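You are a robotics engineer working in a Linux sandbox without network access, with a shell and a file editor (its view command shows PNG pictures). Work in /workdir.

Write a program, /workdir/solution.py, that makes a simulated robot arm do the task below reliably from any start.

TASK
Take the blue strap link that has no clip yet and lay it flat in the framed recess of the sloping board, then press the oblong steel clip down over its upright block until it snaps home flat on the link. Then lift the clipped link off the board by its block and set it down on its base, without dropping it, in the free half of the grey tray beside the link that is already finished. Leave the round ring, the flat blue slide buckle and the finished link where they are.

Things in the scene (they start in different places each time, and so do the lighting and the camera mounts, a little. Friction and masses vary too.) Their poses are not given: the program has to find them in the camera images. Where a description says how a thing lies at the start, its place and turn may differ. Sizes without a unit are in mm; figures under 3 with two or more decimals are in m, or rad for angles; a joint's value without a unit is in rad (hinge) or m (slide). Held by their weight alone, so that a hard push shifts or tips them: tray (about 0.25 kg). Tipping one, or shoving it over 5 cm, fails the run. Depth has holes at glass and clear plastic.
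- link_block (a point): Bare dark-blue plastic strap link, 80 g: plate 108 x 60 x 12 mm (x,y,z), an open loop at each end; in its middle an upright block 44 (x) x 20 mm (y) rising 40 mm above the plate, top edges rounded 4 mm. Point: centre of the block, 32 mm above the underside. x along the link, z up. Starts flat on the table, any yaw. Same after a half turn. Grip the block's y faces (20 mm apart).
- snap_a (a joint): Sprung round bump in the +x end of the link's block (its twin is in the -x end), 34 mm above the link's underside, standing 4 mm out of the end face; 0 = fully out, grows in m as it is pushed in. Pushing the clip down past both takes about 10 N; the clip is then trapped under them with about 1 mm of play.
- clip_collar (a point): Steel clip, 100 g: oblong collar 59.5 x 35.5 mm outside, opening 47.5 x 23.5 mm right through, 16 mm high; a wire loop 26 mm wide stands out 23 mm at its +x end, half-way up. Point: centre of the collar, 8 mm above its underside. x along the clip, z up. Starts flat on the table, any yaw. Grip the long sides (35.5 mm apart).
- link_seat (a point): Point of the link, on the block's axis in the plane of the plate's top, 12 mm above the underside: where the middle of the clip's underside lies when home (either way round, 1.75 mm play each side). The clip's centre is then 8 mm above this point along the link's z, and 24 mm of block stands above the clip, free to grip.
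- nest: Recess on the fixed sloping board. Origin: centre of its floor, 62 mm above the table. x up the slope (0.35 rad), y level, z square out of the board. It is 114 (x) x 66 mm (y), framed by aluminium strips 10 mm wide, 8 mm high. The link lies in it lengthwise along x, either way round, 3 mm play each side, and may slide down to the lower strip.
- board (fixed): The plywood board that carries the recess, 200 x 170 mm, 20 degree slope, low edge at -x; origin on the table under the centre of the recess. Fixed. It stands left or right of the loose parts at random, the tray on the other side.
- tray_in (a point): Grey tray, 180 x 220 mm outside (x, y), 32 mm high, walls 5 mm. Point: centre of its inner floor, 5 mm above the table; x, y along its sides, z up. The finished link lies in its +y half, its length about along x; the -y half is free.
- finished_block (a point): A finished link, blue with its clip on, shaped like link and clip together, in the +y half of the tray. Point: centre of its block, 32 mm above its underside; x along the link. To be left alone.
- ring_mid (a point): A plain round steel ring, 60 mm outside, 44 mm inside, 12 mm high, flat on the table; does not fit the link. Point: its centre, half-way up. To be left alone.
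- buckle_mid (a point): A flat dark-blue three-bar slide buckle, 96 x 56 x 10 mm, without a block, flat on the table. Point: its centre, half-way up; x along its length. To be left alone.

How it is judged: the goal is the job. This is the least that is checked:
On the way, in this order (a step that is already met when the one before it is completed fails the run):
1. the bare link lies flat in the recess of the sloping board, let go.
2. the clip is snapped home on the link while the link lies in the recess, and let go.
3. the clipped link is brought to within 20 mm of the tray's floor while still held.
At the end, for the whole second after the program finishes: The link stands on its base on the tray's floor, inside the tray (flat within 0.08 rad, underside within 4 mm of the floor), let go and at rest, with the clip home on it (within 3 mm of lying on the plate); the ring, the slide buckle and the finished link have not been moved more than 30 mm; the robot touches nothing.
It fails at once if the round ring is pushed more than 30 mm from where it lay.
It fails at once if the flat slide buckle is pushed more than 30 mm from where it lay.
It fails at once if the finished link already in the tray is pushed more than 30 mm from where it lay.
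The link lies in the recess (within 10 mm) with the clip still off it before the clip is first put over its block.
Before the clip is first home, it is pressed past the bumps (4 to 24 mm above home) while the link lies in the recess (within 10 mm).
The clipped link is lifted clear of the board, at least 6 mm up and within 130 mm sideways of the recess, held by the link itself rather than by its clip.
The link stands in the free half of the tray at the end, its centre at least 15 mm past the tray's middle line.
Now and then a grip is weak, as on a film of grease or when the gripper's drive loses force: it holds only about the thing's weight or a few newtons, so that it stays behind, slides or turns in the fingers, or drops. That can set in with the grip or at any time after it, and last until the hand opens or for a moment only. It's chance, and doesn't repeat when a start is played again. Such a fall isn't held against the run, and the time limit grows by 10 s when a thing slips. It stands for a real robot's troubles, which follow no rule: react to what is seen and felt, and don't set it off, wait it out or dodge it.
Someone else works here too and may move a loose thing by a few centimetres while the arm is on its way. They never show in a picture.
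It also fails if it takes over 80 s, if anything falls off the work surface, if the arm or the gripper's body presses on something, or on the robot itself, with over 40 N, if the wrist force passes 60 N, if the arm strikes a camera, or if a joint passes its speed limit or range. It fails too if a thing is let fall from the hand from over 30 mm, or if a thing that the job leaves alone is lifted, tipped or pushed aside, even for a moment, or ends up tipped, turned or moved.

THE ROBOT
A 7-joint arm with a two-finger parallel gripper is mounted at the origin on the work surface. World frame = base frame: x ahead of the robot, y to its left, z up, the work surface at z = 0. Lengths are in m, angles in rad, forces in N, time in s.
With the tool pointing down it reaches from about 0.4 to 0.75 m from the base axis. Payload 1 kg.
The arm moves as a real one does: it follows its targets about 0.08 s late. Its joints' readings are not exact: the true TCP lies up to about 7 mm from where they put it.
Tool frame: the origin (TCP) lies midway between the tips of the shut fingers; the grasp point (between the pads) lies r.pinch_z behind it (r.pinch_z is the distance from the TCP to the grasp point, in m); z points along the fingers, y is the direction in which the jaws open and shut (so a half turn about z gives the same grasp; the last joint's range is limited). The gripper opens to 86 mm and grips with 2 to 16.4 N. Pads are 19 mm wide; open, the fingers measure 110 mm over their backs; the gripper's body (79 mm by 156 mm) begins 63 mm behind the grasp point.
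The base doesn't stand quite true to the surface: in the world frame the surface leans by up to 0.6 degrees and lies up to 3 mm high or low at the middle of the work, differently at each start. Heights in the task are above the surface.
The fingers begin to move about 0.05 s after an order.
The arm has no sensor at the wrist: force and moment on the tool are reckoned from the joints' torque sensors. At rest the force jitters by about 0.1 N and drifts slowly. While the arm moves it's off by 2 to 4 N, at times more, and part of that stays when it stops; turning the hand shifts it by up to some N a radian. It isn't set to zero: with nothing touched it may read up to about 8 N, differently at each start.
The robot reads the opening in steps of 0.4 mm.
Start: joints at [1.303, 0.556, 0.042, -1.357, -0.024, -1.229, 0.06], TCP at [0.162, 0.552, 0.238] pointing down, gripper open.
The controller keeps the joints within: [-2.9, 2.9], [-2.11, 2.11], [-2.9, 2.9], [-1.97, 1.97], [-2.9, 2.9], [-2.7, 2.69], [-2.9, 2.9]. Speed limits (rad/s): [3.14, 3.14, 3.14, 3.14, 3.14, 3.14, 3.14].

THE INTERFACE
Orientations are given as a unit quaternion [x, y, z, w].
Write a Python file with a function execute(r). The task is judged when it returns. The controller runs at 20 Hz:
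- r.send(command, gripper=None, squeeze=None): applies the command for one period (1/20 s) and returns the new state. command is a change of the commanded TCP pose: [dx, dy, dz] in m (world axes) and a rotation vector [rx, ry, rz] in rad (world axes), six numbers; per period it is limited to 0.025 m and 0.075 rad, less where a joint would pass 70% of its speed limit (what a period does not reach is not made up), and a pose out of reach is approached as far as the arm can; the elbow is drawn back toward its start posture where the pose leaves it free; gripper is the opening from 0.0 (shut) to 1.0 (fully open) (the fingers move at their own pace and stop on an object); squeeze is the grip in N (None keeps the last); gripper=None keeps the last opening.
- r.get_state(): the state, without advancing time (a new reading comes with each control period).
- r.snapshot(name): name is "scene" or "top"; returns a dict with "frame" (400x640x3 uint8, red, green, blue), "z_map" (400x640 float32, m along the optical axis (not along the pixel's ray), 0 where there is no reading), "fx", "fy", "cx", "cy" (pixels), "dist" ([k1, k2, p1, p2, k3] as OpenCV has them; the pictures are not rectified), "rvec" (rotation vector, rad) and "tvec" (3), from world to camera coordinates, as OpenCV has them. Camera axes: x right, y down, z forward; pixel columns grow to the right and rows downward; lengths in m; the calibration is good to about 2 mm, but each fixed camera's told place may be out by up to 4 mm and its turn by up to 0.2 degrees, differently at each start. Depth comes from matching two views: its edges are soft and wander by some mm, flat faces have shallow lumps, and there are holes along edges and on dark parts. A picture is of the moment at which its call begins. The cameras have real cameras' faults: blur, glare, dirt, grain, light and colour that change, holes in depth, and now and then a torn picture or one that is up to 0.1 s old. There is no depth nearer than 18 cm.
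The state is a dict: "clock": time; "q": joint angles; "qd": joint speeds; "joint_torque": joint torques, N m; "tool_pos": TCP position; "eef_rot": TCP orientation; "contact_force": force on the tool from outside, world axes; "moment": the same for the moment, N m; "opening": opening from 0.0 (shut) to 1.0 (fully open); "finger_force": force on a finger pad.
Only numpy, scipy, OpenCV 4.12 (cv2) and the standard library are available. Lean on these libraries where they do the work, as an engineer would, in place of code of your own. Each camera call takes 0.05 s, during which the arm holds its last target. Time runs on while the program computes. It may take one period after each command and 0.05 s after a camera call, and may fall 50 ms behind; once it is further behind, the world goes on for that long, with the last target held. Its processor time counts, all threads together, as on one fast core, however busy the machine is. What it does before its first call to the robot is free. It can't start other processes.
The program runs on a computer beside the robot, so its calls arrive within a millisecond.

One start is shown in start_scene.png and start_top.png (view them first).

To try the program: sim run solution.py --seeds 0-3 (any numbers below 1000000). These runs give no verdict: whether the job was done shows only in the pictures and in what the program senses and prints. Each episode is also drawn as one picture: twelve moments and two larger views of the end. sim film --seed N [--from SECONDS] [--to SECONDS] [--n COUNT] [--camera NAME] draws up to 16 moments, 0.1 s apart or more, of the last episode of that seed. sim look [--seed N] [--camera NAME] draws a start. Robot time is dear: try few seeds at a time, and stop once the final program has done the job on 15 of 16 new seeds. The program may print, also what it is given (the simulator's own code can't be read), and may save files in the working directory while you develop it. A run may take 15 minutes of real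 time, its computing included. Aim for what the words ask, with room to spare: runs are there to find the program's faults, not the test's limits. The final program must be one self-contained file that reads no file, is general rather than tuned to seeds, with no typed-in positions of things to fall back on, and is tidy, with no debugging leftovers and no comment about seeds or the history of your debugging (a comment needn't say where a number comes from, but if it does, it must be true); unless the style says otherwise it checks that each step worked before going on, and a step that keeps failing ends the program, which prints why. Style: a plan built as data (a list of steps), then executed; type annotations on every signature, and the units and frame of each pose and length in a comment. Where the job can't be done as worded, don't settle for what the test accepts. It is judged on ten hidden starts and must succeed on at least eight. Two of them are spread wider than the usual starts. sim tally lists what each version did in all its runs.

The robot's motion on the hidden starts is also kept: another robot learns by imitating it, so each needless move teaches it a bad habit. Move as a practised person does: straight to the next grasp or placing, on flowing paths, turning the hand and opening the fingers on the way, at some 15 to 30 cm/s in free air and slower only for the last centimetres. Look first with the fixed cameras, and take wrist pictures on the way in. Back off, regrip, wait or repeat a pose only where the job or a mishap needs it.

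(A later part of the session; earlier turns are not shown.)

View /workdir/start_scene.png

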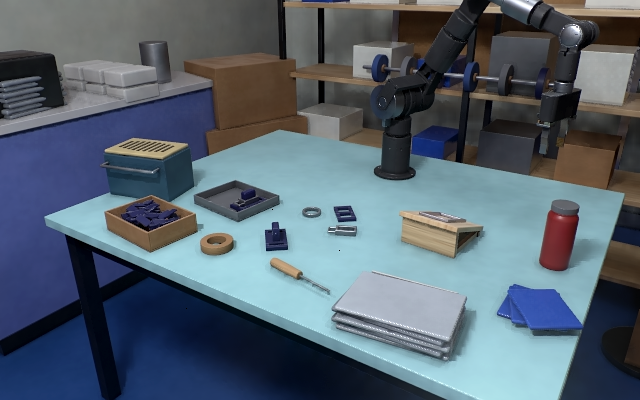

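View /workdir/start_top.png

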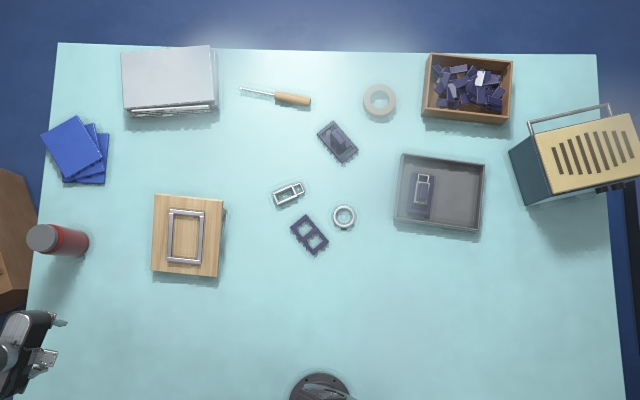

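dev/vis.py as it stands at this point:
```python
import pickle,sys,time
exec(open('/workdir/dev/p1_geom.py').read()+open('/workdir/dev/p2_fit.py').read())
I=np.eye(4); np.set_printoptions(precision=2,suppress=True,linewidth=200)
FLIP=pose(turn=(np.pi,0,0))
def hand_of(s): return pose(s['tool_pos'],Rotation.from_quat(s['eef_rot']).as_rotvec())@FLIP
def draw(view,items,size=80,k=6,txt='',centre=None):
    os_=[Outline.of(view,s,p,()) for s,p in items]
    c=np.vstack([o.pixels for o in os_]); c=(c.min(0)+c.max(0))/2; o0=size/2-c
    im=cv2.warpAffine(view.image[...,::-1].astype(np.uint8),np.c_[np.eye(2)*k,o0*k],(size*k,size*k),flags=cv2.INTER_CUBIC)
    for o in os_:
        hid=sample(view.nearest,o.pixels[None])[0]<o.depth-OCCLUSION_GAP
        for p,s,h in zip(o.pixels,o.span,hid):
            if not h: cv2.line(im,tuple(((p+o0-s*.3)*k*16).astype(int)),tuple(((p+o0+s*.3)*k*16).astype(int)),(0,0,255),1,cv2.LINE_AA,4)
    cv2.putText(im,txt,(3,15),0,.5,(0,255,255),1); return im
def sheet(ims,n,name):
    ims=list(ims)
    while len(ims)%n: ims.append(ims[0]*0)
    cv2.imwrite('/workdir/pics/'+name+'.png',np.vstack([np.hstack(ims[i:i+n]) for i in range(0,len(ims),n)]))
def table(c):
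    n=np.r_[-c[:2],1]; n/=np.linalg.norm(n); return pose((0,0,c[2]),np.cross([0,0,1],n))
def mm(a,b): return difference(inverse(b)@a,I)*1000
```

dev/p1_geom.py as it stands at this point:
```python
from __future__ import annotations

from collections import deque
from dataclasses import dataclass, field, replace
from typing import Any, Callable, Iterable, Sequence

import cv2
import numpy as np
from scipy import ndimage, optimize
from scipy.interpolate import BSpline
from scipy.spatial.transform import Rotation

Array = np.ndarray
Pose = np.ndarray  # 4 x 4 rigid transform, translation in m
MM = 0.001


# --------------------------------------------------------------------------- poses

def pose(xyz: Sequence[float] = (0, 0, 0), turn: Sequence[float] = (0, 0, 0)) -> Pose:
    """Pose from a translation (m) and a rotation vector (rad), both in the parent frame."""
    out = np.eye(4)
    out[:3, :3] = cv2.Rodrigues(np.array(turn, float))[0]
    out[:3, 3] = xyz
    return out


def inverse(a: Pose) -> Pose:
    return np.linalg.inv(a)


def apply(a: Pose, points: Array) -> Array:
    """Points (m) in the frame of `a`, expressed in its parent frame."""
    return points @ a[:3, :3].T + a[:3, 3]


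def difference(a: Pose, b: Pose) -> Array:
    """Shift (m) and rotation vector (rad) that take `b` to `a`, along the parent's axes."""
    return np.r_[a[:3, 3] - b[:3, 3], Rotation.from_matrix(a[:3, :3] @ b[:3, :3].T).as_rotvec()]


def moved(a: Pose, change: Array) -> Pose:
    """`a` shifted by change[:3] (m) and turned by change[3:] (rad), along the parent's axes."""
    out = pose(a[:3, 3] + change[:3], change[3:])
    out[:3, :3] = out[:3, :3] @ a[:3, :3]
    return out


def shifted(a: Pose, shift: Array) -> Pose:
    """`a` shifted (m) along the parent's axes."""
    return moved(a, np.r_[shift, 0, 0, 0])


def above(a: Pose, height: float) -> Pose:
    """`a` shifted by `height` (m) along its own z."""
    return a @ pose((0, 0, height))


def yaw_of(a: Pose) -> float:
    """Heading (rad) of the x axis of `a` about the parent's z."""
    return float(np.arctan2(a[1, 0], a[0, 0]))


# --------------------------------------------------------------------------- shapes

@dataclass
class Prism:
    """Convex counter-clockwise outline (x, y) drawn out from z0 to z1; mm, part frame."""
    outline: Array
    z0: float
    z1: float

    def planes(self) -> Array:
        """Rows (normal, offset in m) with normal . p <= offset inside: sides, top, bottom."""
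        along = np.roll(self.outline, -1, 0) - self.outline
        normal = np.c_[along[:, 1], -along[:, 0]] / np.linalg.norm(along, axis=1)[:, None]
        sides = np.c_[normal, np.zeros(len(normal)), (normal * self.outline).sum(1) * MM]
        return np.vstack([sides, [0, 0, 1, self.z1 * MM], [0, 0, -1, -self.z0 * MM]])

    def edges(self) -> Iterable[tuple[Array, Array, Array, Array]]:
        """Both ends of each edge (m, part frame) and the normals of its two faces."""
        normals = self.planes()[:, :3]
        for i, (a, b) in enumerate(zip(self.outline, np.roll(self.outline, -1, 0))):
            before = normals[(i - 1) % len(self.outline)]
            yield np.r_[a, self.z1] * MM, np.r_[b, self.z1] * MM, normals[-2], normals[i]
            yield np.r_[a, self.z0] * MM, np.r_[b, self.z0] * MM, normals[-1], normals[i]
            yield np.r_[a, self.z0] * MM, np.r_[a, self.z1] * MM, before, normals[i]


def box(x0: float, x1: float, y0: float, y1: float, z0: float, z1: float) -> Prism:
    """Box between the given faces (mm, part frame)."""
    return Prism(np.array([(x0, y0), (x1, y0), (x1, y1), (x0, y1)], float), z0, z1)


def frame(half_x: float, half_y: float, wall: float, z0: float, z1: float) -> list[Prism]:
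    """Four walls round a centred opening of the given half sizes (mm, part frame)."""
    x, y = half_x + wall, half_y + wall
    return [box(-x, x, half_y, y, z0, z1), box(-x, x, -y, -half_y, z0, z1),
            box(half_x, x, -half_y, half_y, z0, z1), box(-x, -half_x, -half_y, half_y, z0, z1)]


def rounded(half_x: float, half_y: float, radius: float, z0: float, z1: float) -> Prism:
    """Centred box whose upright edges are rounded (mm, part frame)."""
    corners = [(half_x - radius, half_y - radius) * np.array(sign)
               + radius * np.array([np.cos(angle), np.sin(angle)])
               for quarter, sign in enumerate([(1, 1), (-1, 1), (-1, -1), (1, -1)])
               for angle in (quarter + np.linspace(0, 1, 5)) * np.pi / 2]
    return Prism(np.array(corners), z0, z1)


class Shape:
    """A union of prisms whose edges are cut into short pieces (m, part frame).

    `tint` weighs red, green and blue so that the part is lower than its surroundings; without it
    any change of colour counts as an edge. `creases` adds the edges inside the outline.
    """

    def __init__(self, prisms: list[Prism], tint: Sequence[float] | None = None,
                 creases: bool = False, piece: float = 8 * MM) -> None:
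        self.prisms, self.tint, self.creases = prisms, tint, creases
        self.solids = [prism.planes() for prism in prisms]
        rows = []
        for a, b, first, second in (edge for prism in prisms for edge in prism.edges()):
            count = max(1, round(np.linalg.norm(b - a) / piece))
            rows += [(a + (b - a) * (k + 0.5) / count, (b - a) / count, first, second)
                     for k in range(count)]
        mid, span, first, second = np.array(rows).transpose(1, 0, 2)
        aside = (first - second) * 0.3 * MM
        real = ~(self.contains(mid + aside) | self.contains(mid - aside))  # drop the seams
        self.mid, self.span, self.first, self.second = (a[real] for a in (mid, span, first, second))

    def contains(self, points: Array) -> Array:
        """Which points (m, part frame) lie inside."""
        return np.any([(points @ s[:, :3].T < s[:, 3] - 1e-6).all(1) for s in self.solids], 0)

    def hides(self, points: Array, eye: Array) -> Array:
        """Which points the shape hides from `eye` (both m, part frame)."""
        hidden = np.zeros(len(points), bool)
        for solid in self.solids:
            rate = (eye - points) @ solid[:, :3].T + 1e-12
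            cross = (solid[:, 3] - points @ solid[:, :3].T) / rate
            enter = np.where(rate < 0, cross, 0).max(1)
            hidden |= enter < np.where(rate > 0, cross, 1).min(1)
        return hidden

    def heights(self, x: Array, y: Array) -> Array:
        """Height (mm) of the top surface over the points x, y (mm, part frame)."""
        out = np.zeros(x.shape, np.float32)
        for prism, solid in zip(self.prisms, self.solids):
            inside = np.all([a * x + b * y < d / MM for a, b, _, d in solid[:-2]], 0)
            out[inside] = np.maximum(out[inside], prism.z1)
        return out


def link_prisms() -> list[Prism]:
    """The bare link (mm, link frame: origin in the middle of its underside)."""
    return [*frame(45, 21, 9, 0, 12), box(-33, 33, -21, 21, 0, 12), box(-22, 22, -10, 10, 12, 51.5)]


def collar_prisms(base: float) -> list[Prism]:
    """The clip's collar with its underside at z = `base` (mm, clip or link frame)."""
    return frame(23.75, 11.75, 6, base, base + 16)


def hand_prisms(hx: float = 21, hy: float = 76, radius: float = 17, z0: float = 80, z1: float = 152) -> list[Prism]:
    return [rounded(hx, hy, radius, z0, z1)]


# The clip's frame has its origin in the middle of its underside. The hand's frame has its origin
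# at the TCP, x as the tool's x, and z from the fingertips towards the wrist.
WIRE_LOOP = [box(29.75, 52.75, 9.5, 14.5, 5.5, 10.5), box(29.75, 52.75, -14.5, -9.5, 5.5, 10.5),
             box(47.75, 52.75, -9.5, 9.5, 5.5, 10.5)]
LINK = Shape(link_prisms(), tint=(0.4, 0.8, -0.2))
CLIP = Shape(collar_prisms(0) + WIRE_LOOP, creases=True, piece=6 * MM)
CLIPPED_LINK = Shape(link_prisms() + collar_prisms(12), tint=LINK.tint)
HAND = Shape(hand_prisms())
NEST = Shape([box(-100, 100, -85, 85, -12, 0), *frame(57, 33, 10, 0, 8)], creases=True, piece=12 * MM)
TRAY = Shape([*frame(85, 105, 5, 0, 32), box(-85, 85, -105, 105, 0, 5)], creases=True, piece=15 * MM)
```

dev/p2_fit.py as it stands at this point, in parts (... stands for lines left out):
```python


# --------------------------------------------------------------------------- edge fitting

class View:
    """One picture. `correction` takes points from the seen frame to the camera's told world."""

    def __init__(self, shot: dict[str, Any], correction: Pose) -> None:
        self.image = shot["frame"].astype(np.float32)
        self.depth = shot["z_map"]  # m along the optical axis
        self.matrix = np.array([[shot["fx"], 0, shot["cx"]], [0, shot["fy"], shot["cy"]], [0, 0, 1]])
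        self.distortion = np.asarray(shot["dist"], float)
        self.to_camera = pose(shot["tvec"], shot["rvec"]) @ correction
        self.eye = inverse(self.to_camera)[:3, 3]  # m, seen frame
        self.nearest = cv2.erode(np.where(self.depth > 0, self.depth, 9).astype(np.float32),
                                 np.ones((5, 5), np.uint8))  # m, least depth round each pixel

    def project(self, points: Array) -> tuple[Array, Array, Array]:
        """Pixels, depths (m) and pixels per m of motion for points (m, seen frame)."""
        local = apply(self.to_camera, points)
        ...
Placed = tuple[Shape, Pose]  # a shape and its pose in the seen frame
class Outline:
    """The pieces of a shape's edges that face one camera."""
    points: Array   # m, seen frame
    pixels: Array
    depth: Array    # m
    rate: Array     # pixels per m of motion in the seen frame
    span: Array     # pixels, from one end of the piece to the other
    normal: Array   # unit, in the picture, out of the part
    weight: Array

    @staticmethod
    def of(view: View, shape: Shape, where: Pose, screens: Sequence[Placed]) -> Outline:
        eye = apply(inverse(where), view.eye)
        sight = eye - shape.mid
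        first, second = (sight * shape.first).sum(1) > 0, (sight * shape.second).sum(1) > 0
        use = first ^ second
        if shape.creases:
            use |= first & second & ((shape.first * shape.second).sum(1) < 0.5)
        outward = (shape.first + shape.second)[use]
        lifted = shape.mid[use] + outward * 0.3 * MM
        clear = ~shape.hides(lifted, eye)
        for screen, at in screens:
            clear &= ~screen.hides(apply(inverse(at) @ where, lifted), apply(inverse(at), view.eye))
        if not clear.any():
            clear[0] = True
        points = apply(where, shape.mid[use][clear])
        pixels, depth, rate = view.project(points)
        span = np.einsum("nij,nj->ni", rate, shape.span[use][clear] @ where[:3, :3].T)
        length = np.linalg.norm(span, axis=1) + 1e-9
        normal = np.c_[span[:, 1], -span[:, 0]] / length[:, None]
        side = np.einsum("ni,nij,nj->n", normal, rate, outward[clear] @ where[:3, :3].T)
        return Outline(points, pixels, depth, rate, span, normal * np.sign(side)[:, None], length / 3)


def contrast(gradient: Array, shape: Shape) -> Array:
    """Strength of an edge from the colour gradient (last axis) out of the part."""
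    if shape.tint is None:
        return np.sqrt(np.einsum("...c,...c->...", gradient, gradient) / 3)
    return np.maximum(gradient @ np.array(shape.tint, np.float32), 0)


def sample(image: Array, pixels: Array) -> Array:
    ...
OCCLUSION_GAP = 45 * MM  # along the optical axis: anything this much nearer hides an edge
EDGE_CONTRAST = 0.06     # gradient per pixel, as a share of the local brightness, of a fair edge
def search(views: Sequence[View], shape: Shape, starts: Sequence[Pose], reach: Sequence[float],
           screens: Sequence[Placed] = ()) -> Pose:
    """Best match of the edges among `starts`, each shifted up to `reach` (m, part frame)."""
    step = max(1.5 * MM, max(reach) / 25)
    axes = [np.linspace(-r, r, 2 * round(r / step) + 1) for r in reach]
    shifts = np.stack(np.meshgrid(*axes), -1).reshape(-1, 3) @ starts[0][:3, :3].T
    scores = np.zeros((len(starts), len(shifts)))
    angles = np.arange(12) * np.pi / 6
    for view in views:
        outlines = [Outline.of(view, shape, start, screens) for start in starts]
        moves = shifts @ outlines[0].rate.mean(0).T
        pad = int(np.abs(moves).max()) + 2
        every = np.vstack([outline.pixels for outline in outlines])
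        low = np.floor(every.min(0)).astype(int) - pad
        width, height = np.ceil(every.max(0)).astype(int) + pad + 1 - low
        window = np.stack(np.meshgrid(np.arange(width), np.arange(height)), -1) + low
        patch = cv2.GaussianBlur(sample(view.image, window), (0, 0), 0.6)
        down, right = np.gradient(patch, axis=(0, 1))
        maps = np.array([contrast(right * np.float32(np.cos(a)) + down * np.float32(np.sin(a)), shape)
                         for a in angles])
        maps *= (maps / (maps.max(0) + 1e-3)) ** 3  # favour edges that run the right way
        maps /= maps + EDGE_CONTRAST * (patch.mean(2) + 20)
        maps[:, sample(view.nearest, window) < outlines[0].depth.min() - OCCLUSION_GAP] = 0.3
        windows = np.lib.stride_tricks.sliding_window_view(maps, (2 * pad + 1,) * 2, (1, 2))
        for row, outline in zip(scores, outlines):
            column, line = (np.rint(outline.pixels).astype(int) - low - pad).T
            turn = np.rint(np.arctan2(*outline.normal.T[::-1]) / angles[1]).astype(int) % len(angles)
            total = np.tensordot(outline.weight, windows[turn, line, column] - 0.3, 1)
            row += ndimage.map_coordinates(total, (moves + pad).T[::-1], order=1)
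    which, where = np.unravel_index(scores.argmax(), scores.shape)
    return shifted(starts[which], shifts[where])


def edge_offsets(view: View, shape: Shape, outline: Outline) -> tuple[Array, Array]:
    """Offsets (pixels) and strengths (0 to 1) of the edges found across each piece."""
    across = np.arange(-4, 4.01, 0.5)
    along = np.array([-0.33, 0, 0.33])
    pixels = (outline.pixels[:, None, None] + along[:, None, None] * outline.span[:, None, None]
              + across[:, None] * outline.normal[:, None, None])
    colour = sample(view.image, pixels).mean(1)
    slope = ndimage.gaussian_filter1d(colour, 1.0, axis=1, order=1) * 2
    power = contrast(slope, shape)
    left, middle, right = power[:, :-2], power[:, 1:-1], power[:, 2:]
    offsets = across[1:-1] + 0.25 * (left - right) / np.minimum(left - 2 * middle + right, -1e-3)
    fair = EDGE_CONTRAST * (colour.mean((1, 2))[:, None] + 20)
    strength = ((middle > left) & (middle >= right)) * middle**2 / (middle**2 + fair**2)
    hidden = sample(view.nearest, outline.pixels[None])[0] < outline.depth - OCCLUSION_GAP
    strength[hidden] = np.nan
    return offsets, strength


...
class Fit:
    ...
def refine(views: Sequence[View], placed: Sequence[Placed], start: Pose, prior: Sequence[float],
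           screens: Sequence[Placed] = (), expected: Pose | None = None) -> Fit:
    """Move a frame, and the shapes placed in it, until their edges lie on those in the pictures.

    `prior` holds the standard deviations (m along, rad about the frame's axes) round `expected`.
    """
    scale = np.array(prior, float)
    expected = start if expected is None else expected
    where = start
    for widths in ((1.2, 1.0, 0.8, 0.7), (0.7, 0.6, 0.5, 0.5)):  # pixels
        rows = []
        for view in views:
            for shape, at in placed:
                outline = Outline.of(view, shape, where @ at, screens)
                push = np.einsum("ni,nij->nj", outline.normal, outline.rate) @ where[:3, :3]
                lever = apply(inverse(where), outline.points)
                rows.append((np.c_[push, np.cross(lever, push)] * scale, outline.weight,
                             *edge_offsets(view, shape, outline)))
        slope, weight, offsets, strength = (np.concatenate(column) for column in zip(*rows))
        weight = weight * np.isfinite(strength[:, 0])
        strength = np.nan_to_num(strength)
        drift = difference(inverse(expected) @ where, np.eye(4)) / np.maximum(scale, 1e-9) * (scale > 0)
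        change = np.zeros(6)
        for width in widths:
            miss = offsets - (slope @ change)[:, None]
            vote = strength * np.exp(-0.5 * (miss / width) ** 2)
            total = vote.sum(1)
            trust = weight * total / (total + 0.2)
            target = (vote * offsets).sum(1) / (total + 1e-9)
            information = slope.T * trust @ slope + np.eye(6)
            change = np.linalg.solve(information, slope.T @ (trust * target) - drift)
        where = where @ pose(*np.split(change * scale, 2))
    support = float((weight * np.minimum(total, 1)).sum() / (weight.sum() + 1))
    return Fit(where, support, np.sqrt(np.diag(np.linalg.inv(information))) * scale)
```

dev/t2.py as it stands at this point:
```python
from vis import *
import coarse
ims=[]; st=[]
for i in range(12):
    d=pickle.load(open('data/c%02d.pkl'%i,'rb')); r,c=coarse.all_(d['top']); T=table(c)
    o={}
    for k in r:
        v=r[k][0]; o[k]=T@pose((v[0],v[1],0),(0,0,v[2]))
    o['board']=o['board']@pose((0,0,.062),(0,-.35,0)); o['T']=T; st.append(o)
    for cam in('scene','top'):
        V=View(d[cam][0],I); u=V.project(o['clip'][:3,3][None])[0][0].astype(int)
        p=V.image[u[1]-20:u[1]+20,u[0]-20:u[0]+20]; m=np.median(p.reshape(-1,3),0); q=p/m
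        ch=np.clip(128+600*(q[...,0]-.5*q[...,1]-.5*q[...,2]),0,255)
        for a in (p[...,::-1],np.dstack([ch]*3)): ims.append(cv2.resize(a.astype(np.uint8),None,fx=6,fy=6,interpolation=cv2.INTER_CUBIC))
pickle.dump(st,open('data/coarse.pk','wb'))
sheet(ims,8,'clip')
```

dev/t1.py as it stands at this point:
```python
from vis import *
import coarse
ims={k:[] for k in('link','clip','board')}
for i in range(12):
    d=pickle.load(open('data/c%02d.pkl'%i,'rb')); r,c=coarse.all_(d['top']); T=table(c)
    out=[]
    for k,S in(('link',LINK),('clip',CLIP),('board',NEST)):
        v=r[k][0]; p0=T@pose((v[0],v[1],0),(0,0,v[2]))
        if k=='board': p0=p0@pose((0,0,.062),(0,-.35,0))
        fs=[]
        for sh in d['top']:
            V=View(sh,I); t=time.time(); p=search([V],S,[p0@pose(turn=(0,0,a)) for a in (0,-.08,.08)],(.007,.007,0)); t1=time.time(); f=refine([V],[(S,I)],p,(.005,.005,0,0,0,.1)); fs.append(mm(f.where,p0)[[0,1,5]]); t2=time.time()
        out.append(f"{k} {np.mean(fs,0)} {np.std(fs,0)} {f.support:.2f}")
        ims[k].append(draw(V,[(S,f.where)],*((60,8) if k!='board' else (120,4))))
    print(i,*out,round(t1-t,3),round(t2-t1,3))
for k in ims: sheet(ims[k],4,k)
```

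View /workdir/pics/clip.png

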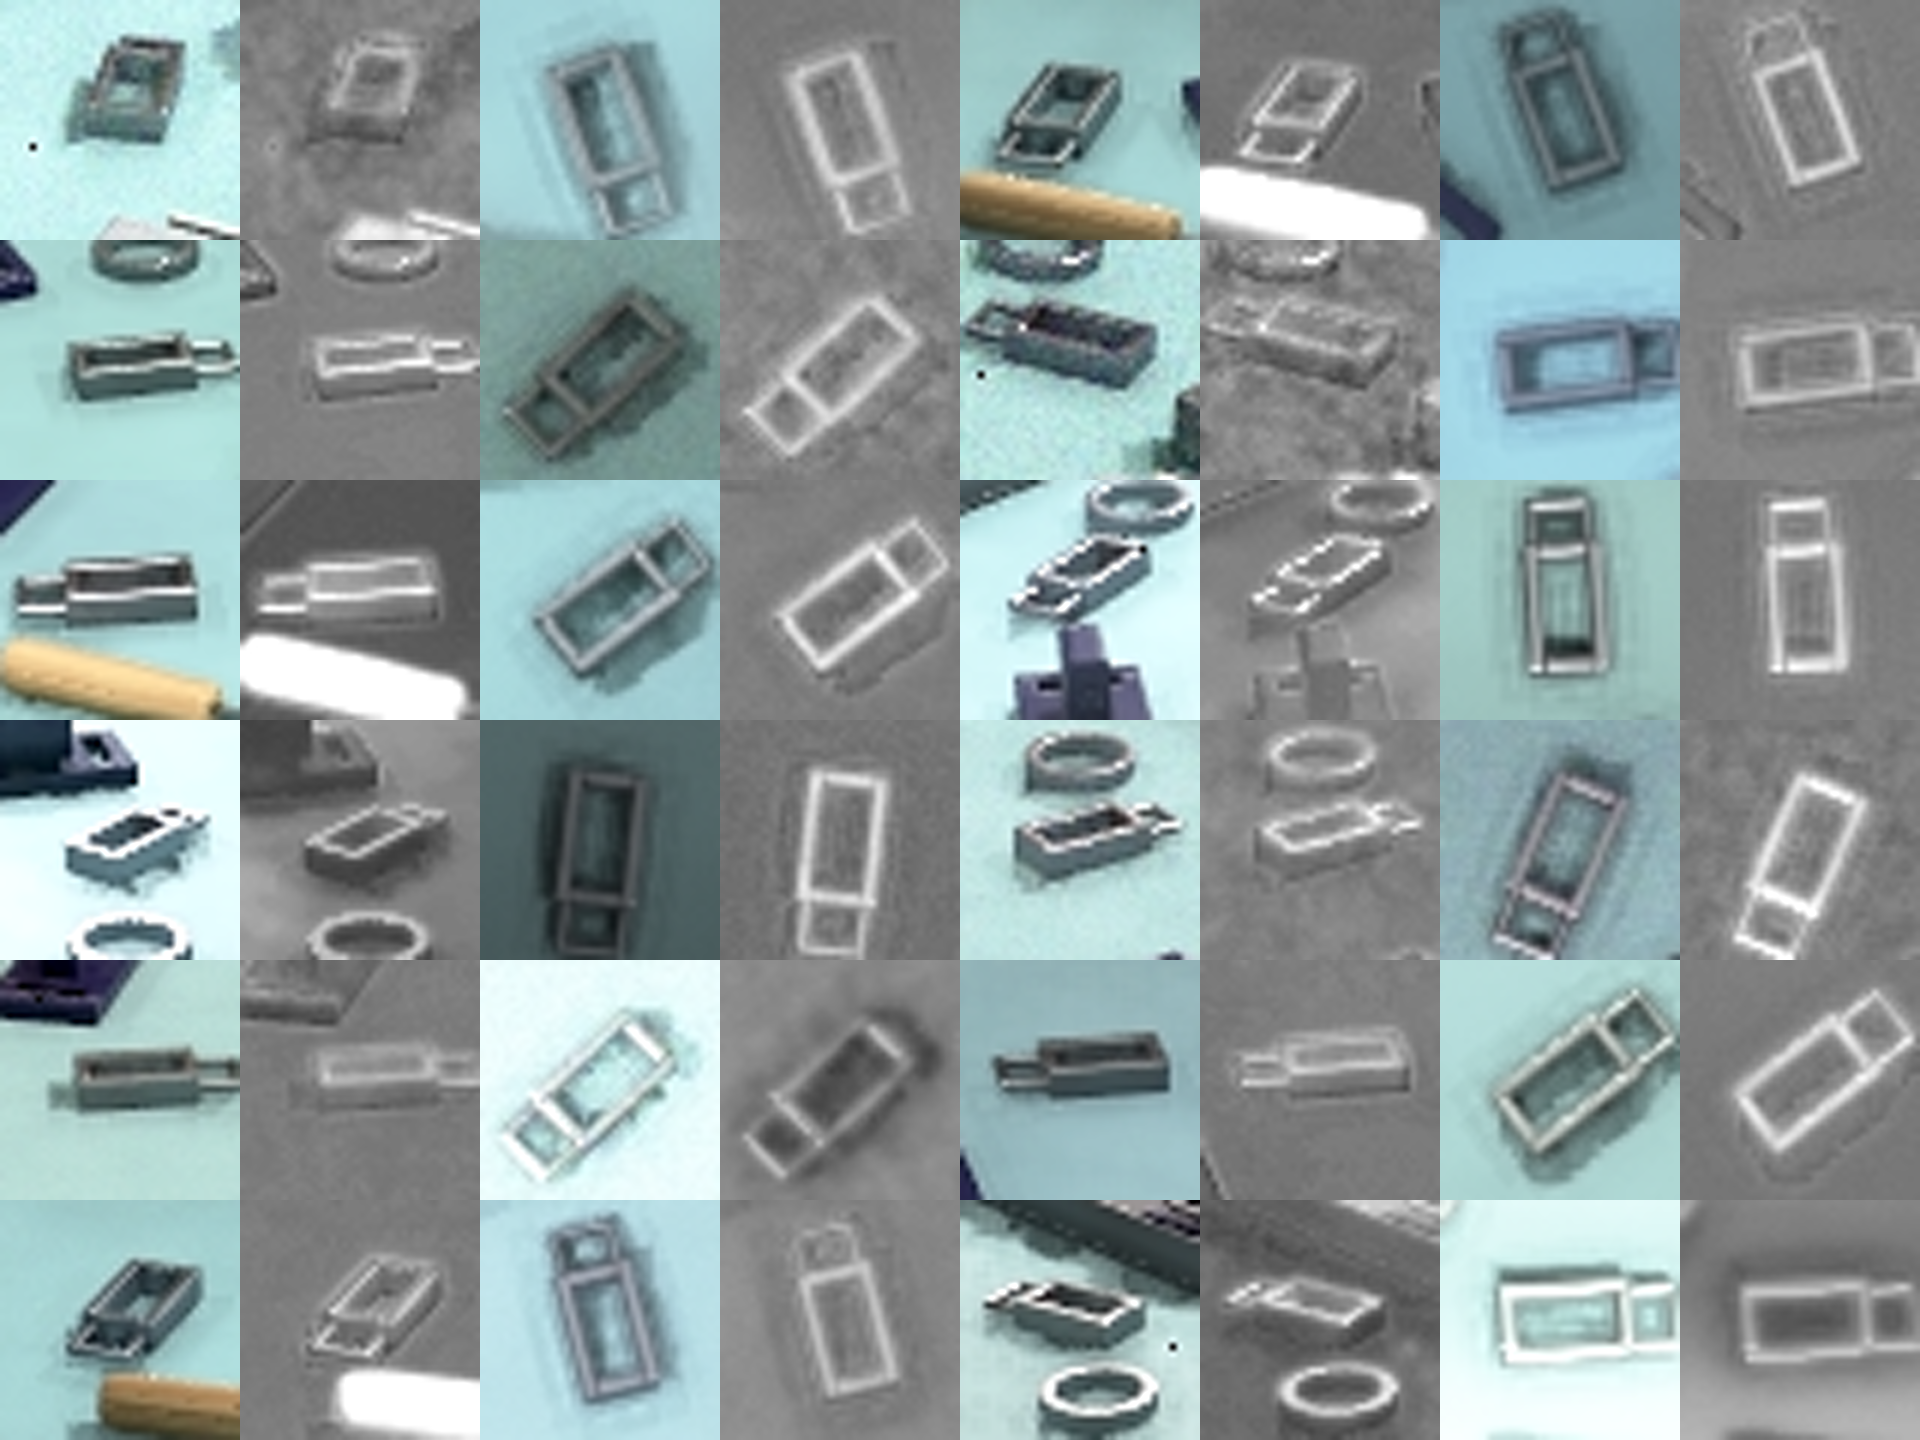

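```bash
cd /workdir; python3 - <<'E'
s=open('dev/p1_geom.py').read()
s=s.replace('''class Shape:
    """A union of prisms whose edges are cut into short pieces (m, part frame).

    `tint` weighs red, green and blue so that the part is lower than its surroundings; without it
    any change of colour counts as an edge. `creases` adds the edges inside the outline.
    """

    def __init__(self, prisms: list[Prism], tint: Sequence[float] | None = None,
                 creases: bool = False, piece: float = 8 * MM) -> None:
        self.prisms, self.tint, self.creases = prisms, tint, creases
''','''# What marks an edge: any change of colour, a darker inside, or an inside that is greyer and
# lighter than the table. The last two weigh red, green and blue, each relative to the table's.
ANY, DARK, STEEL = range(3)
TINTS = np.array([(0, 0, 0), (0.4, 0.8, -0.2), (-2.9, 1.3, 1.3)], np.float32)


class Shape:
    """A union of prisms whose edges are cut into short pieces (m, part frame).

    `outline` is the mark of its silhouette and `rim`, if given, that of its top faces' edges.
    """

    def __init__(self, prisms: list[Prism], outline: int, rim: int | None = None,
                 piece: float = 8 * MM) -> None:
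        self.prisms, self.outline, self.rim = prisms, outline, rim
''')
s=s.replace("tint=(0.4, 0.8, -0.2)","DARK").replace("creases=True, piece=6","DARK, STEEL, piece=6").replace("tint=LINK.tint","DARK").replace("Shape(hand_prisms())","Shape(hand_prisms(), ANY)").replace("creases=True","ANY, ANY")
s=s.replace("9.5, 14.5","10.5, 15").replace("-14.5, -9.5","-15, -10.5").replace("47.75, 52.75, -9.5, 9.5","48.25, 52.75, -10.5, 10.5")
open('dev/p1_geom.py','w').write(s)
s=open('dev/p2_fit.py').read()
s=s.replace('''        self.image = shot["frame"].astype(np.float32)
''','')
s=s.replace('''  # m, least depth round each pixel
''','''  # m, least depth round each pixel
        spots = self.project(WORK_AREA)[0]
        colour = np.median(sample(shot["frame"], spots[None])[0], axis=0) + 5
        self.image = shot["frame"] / colour.astype(np.float32)  # relative to the table's colour
''')
s=s.replace('class View:','''# Points (m, world) spread over the part of the surface that the arm can reach.
WORK_AREA = np.mgrid[0.3:0.75:16j, -0.45:0.45:25j, 0:1].reshape(3, -1).T


class View:''')
s=s.replace("    weight: Array\n","    weight: Array\n    mark: Array\n")
s=s.replace('''        use = first ^ second
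        if shape.creases:
            use |= first & second & ((shape.first * shape.second).sum(1) < 0.5)
''','''        rim = first & (shape.first[:, 2] > 0.5) & (shape.rim is not None)
        use = (first ^ second) | rim
        mark = np.where(rim, shape.rim or ANY, shape.outline)[use]
''')
s=s.replace("outward[clear] @ where[:3, :3].T)","away[clear] @ where[:3, :3].T)")
s=s.replace("        lifted = ","        away = np.where(rim[use, None], shape.second[use], outward)\n        lifted = ")
s=s.replace("normal * np.sign(side)[:, None], length / 3)","normal * np.sign(side)[:, None],\n                       length / 3, mark[clear])")
s=s.replace('''def contrast(gradient: Array, shape: Shape) -> Array:''','def contrast(gradient: Array, mark: int) -> Array:').replace("if shape.tint is None:","if mark == ANY:").replace("np.array(shape.tint, np.float32)","TINTS[mark]")
s=s.replace('''        maps = np.array([contrast(right * np.float32(np.cos(a)) + down * np.float32(np.sin(a)), shape)
                         for a in angles])
        maps *= (maps / (maps.max(0) + 1e-3)) ** 3  # favour edges that run the right way
        maps /= maps + EDGE_CONTRAST * (patch.mean(2) + 20)
        maps[:, sample''','''        slopes = np.multiply.outer(np.cos(angles), right) + np.multiply.outer(np.sin(angles), down)
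        marks = np.unique(np.concatenate([outline.mark for outline in outlines]))
        maps = np.array([contrast(slopes, mark) for mark in marks])
        maps *= (maps / (maps.max(1, keepdims=True) + 1e-6)) ** 3  # favour the edge's own direction
        maps /= maps + EDGE_CONTRAST * (patch.mean(2) + 0.15)
        maps[..., sample''')
s=s.replace("np.arange(12) * np.pi / 6","np.arange(12, dtype=np.float32) * np.pi / 6").replace("* 2, (1, 2))","* 2, (2, 3))").replace("windows[turn, line, column]","windows[np.searchsorted(marks, outline.mark), turn, line, column]")
s=s.replace("def edge_offsets(view: View, shape: Shape, outline","def edge_offsets(view: View, outline").replace("edge_offsets(view, shape, outline)","edge_offsets(view, outline)")
s=s.replace("power = contrast(slope, shape)","power = np.choose(outline.mark[:, None], [contrast(slope, mark) for mark in (ANY, DARK, STEEL)])").replace("-1e-3)","-1e-6)").replace("[:, None] + 20)","[:, None] + 0.15)")
open('dev/p2_fit.py','w').write(s)
s=open('dev/vis.py').read()
s=s.replace("view.image[...,::-1].astype","np.clip(view.image[...,::-1]*[210,210,170],0,255).astype")
open('dev/vis.py','w').write(s)
E
cat > dev/t1.py <<'E'
from vis import *
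st=pickle.load(open('data/coarse.pk','rb'))
ims={k:[] for k in('link','clip','board')}; ic=[]
for i in range(12):
    d=pickle.load(open('data/c%02d.pkl'%i,'rb')); o=st[i]
    out=[]; P={}
    for k,S in(('link',LINK),('clip',CLIP),('board',NEST)):
        p0=o[k]
        V=View(d['top'][0],I); p=search([V],S,[p0@pose(turn=(0,0,a+b)) for a in (0,-.08,.08) for b in (0,np.pi)[:1+(k=='clip')]],(.007,.007,0)); f=refine([V],[(S,I)],p,(.005,.005,0,0,0,.1))
        P[k]=f.where
        if k=='clip': ic.append(draw(V,[(S,f.where)],60,8)); out.append(f"{mm(f.where,p0)[[0,1,5]]} {f.support:.2f}")
        V=View(d['scene'][0],I); C=inverse(V.to_camera); C[:3,3]=P[k][:3,3]
        p=search([V],S,[P[k]],(.012,.012,.012)); C2=C.copy(); C2[:3,3]=p[:3,3]
        f=refine([V],[(S,inverse(C)@P[k])],C2,(.005,.005,0,0,0,0)); u=V.project(np.array([f.where[:3,3],C[:3,3]]));
        out.append(f"{k} {(u[0][0]-u[0][1])} {f.support:.2f}")
        ims[k].append(draw(V,[(S,f.where@inverse(C)@P[k])],*((60,8) if k!='board' else (120,4))))
    st[i].update(P)
    print(i,*out)
pickle.dump(st,open('data/fine.pk','wb'))
sheet(ic+ims['clip'],6,'clip');sheet(ims['link']+ims['board'],6,'link')
E
python3 dev/t1.py
```

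View /workdir/pics/clip.png

View /workdir/pics/link.png

```text
0 link [ 1.4  -2.26] 0.66 [ 0.96 -0.45 22.63] 0.51 clip [ 1.5  -2.51] 0.51 board [ 0.61 -3.12] 0.65
1 link [-3.56  1.04] 0.72 [ -1.9    2.   -87.16] 0.59 clip [-3.6   0.82] 0.60 board [-3.67  0.22] 0.76
2 link [2.34 2.59] 0.65 [   2.12   -1.42 3094.81] 0.50 clip [2.51 2.69] 0.59 board [1.78 1.68] 0.59
3 link [-1.8  -1.11] 0.76 [ 1.17 -2.85 80.28] 0.58 clip [-1.58 -0.91] 0.56 board [-2.43 -1.72] 0.68
4 link [0.52 1.18] 0.61 [-1.69 -4.19  3.02] 0.60 clip [0.15 1.27] 0.60 board [0.07 0.73] 0.64
5 link [-0.51 -2.6 ] 0.63 [    5.33    -2.17 -3085.44] 0.63 clip [-0.89 -2.67] 0.66 board [-0.81 -3.51] 0.65
6 link [0.06 2.65] 0.63 [ -1.43  -0.75 -57.77] 0.67 clip [-0.1   2.34] 0.64 board [0.5  2.72] 0.84
7 link [-0.82  1.47] 0.70 [ 3.26  0.87 22.07] 0.59 clip [-1.14  1.7 ] 0.62 board [-0.93  1.54] 0.77
8 link [1.6  1.45] 0.63 [ 2.4  -0.25  9.35] 0.46 clip [1.35 1.23] 0.50 board [1.2  0.94] 0.62
9 link [ 2.64 -0.06] 0.58 [ 0.15 -0.76 18.79] 0.57 clip [ 2.53 -0.03] 0.51 board [ 2.28 -0.77] 0.65
10 link [1.47 0.2 ] 0.71 [    4.84    -1.95 -3081.84] 0.61 clip [ 1.79 -0.08] 0.62 board [1.59 0.15] 0.68
11 link [-1.24  0.26] 0.67 [-0.88 -1.6  71.08] 0.53 clip [-1.75  0.34] 0.61 board [-1.88 -0.01] 0.70
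```

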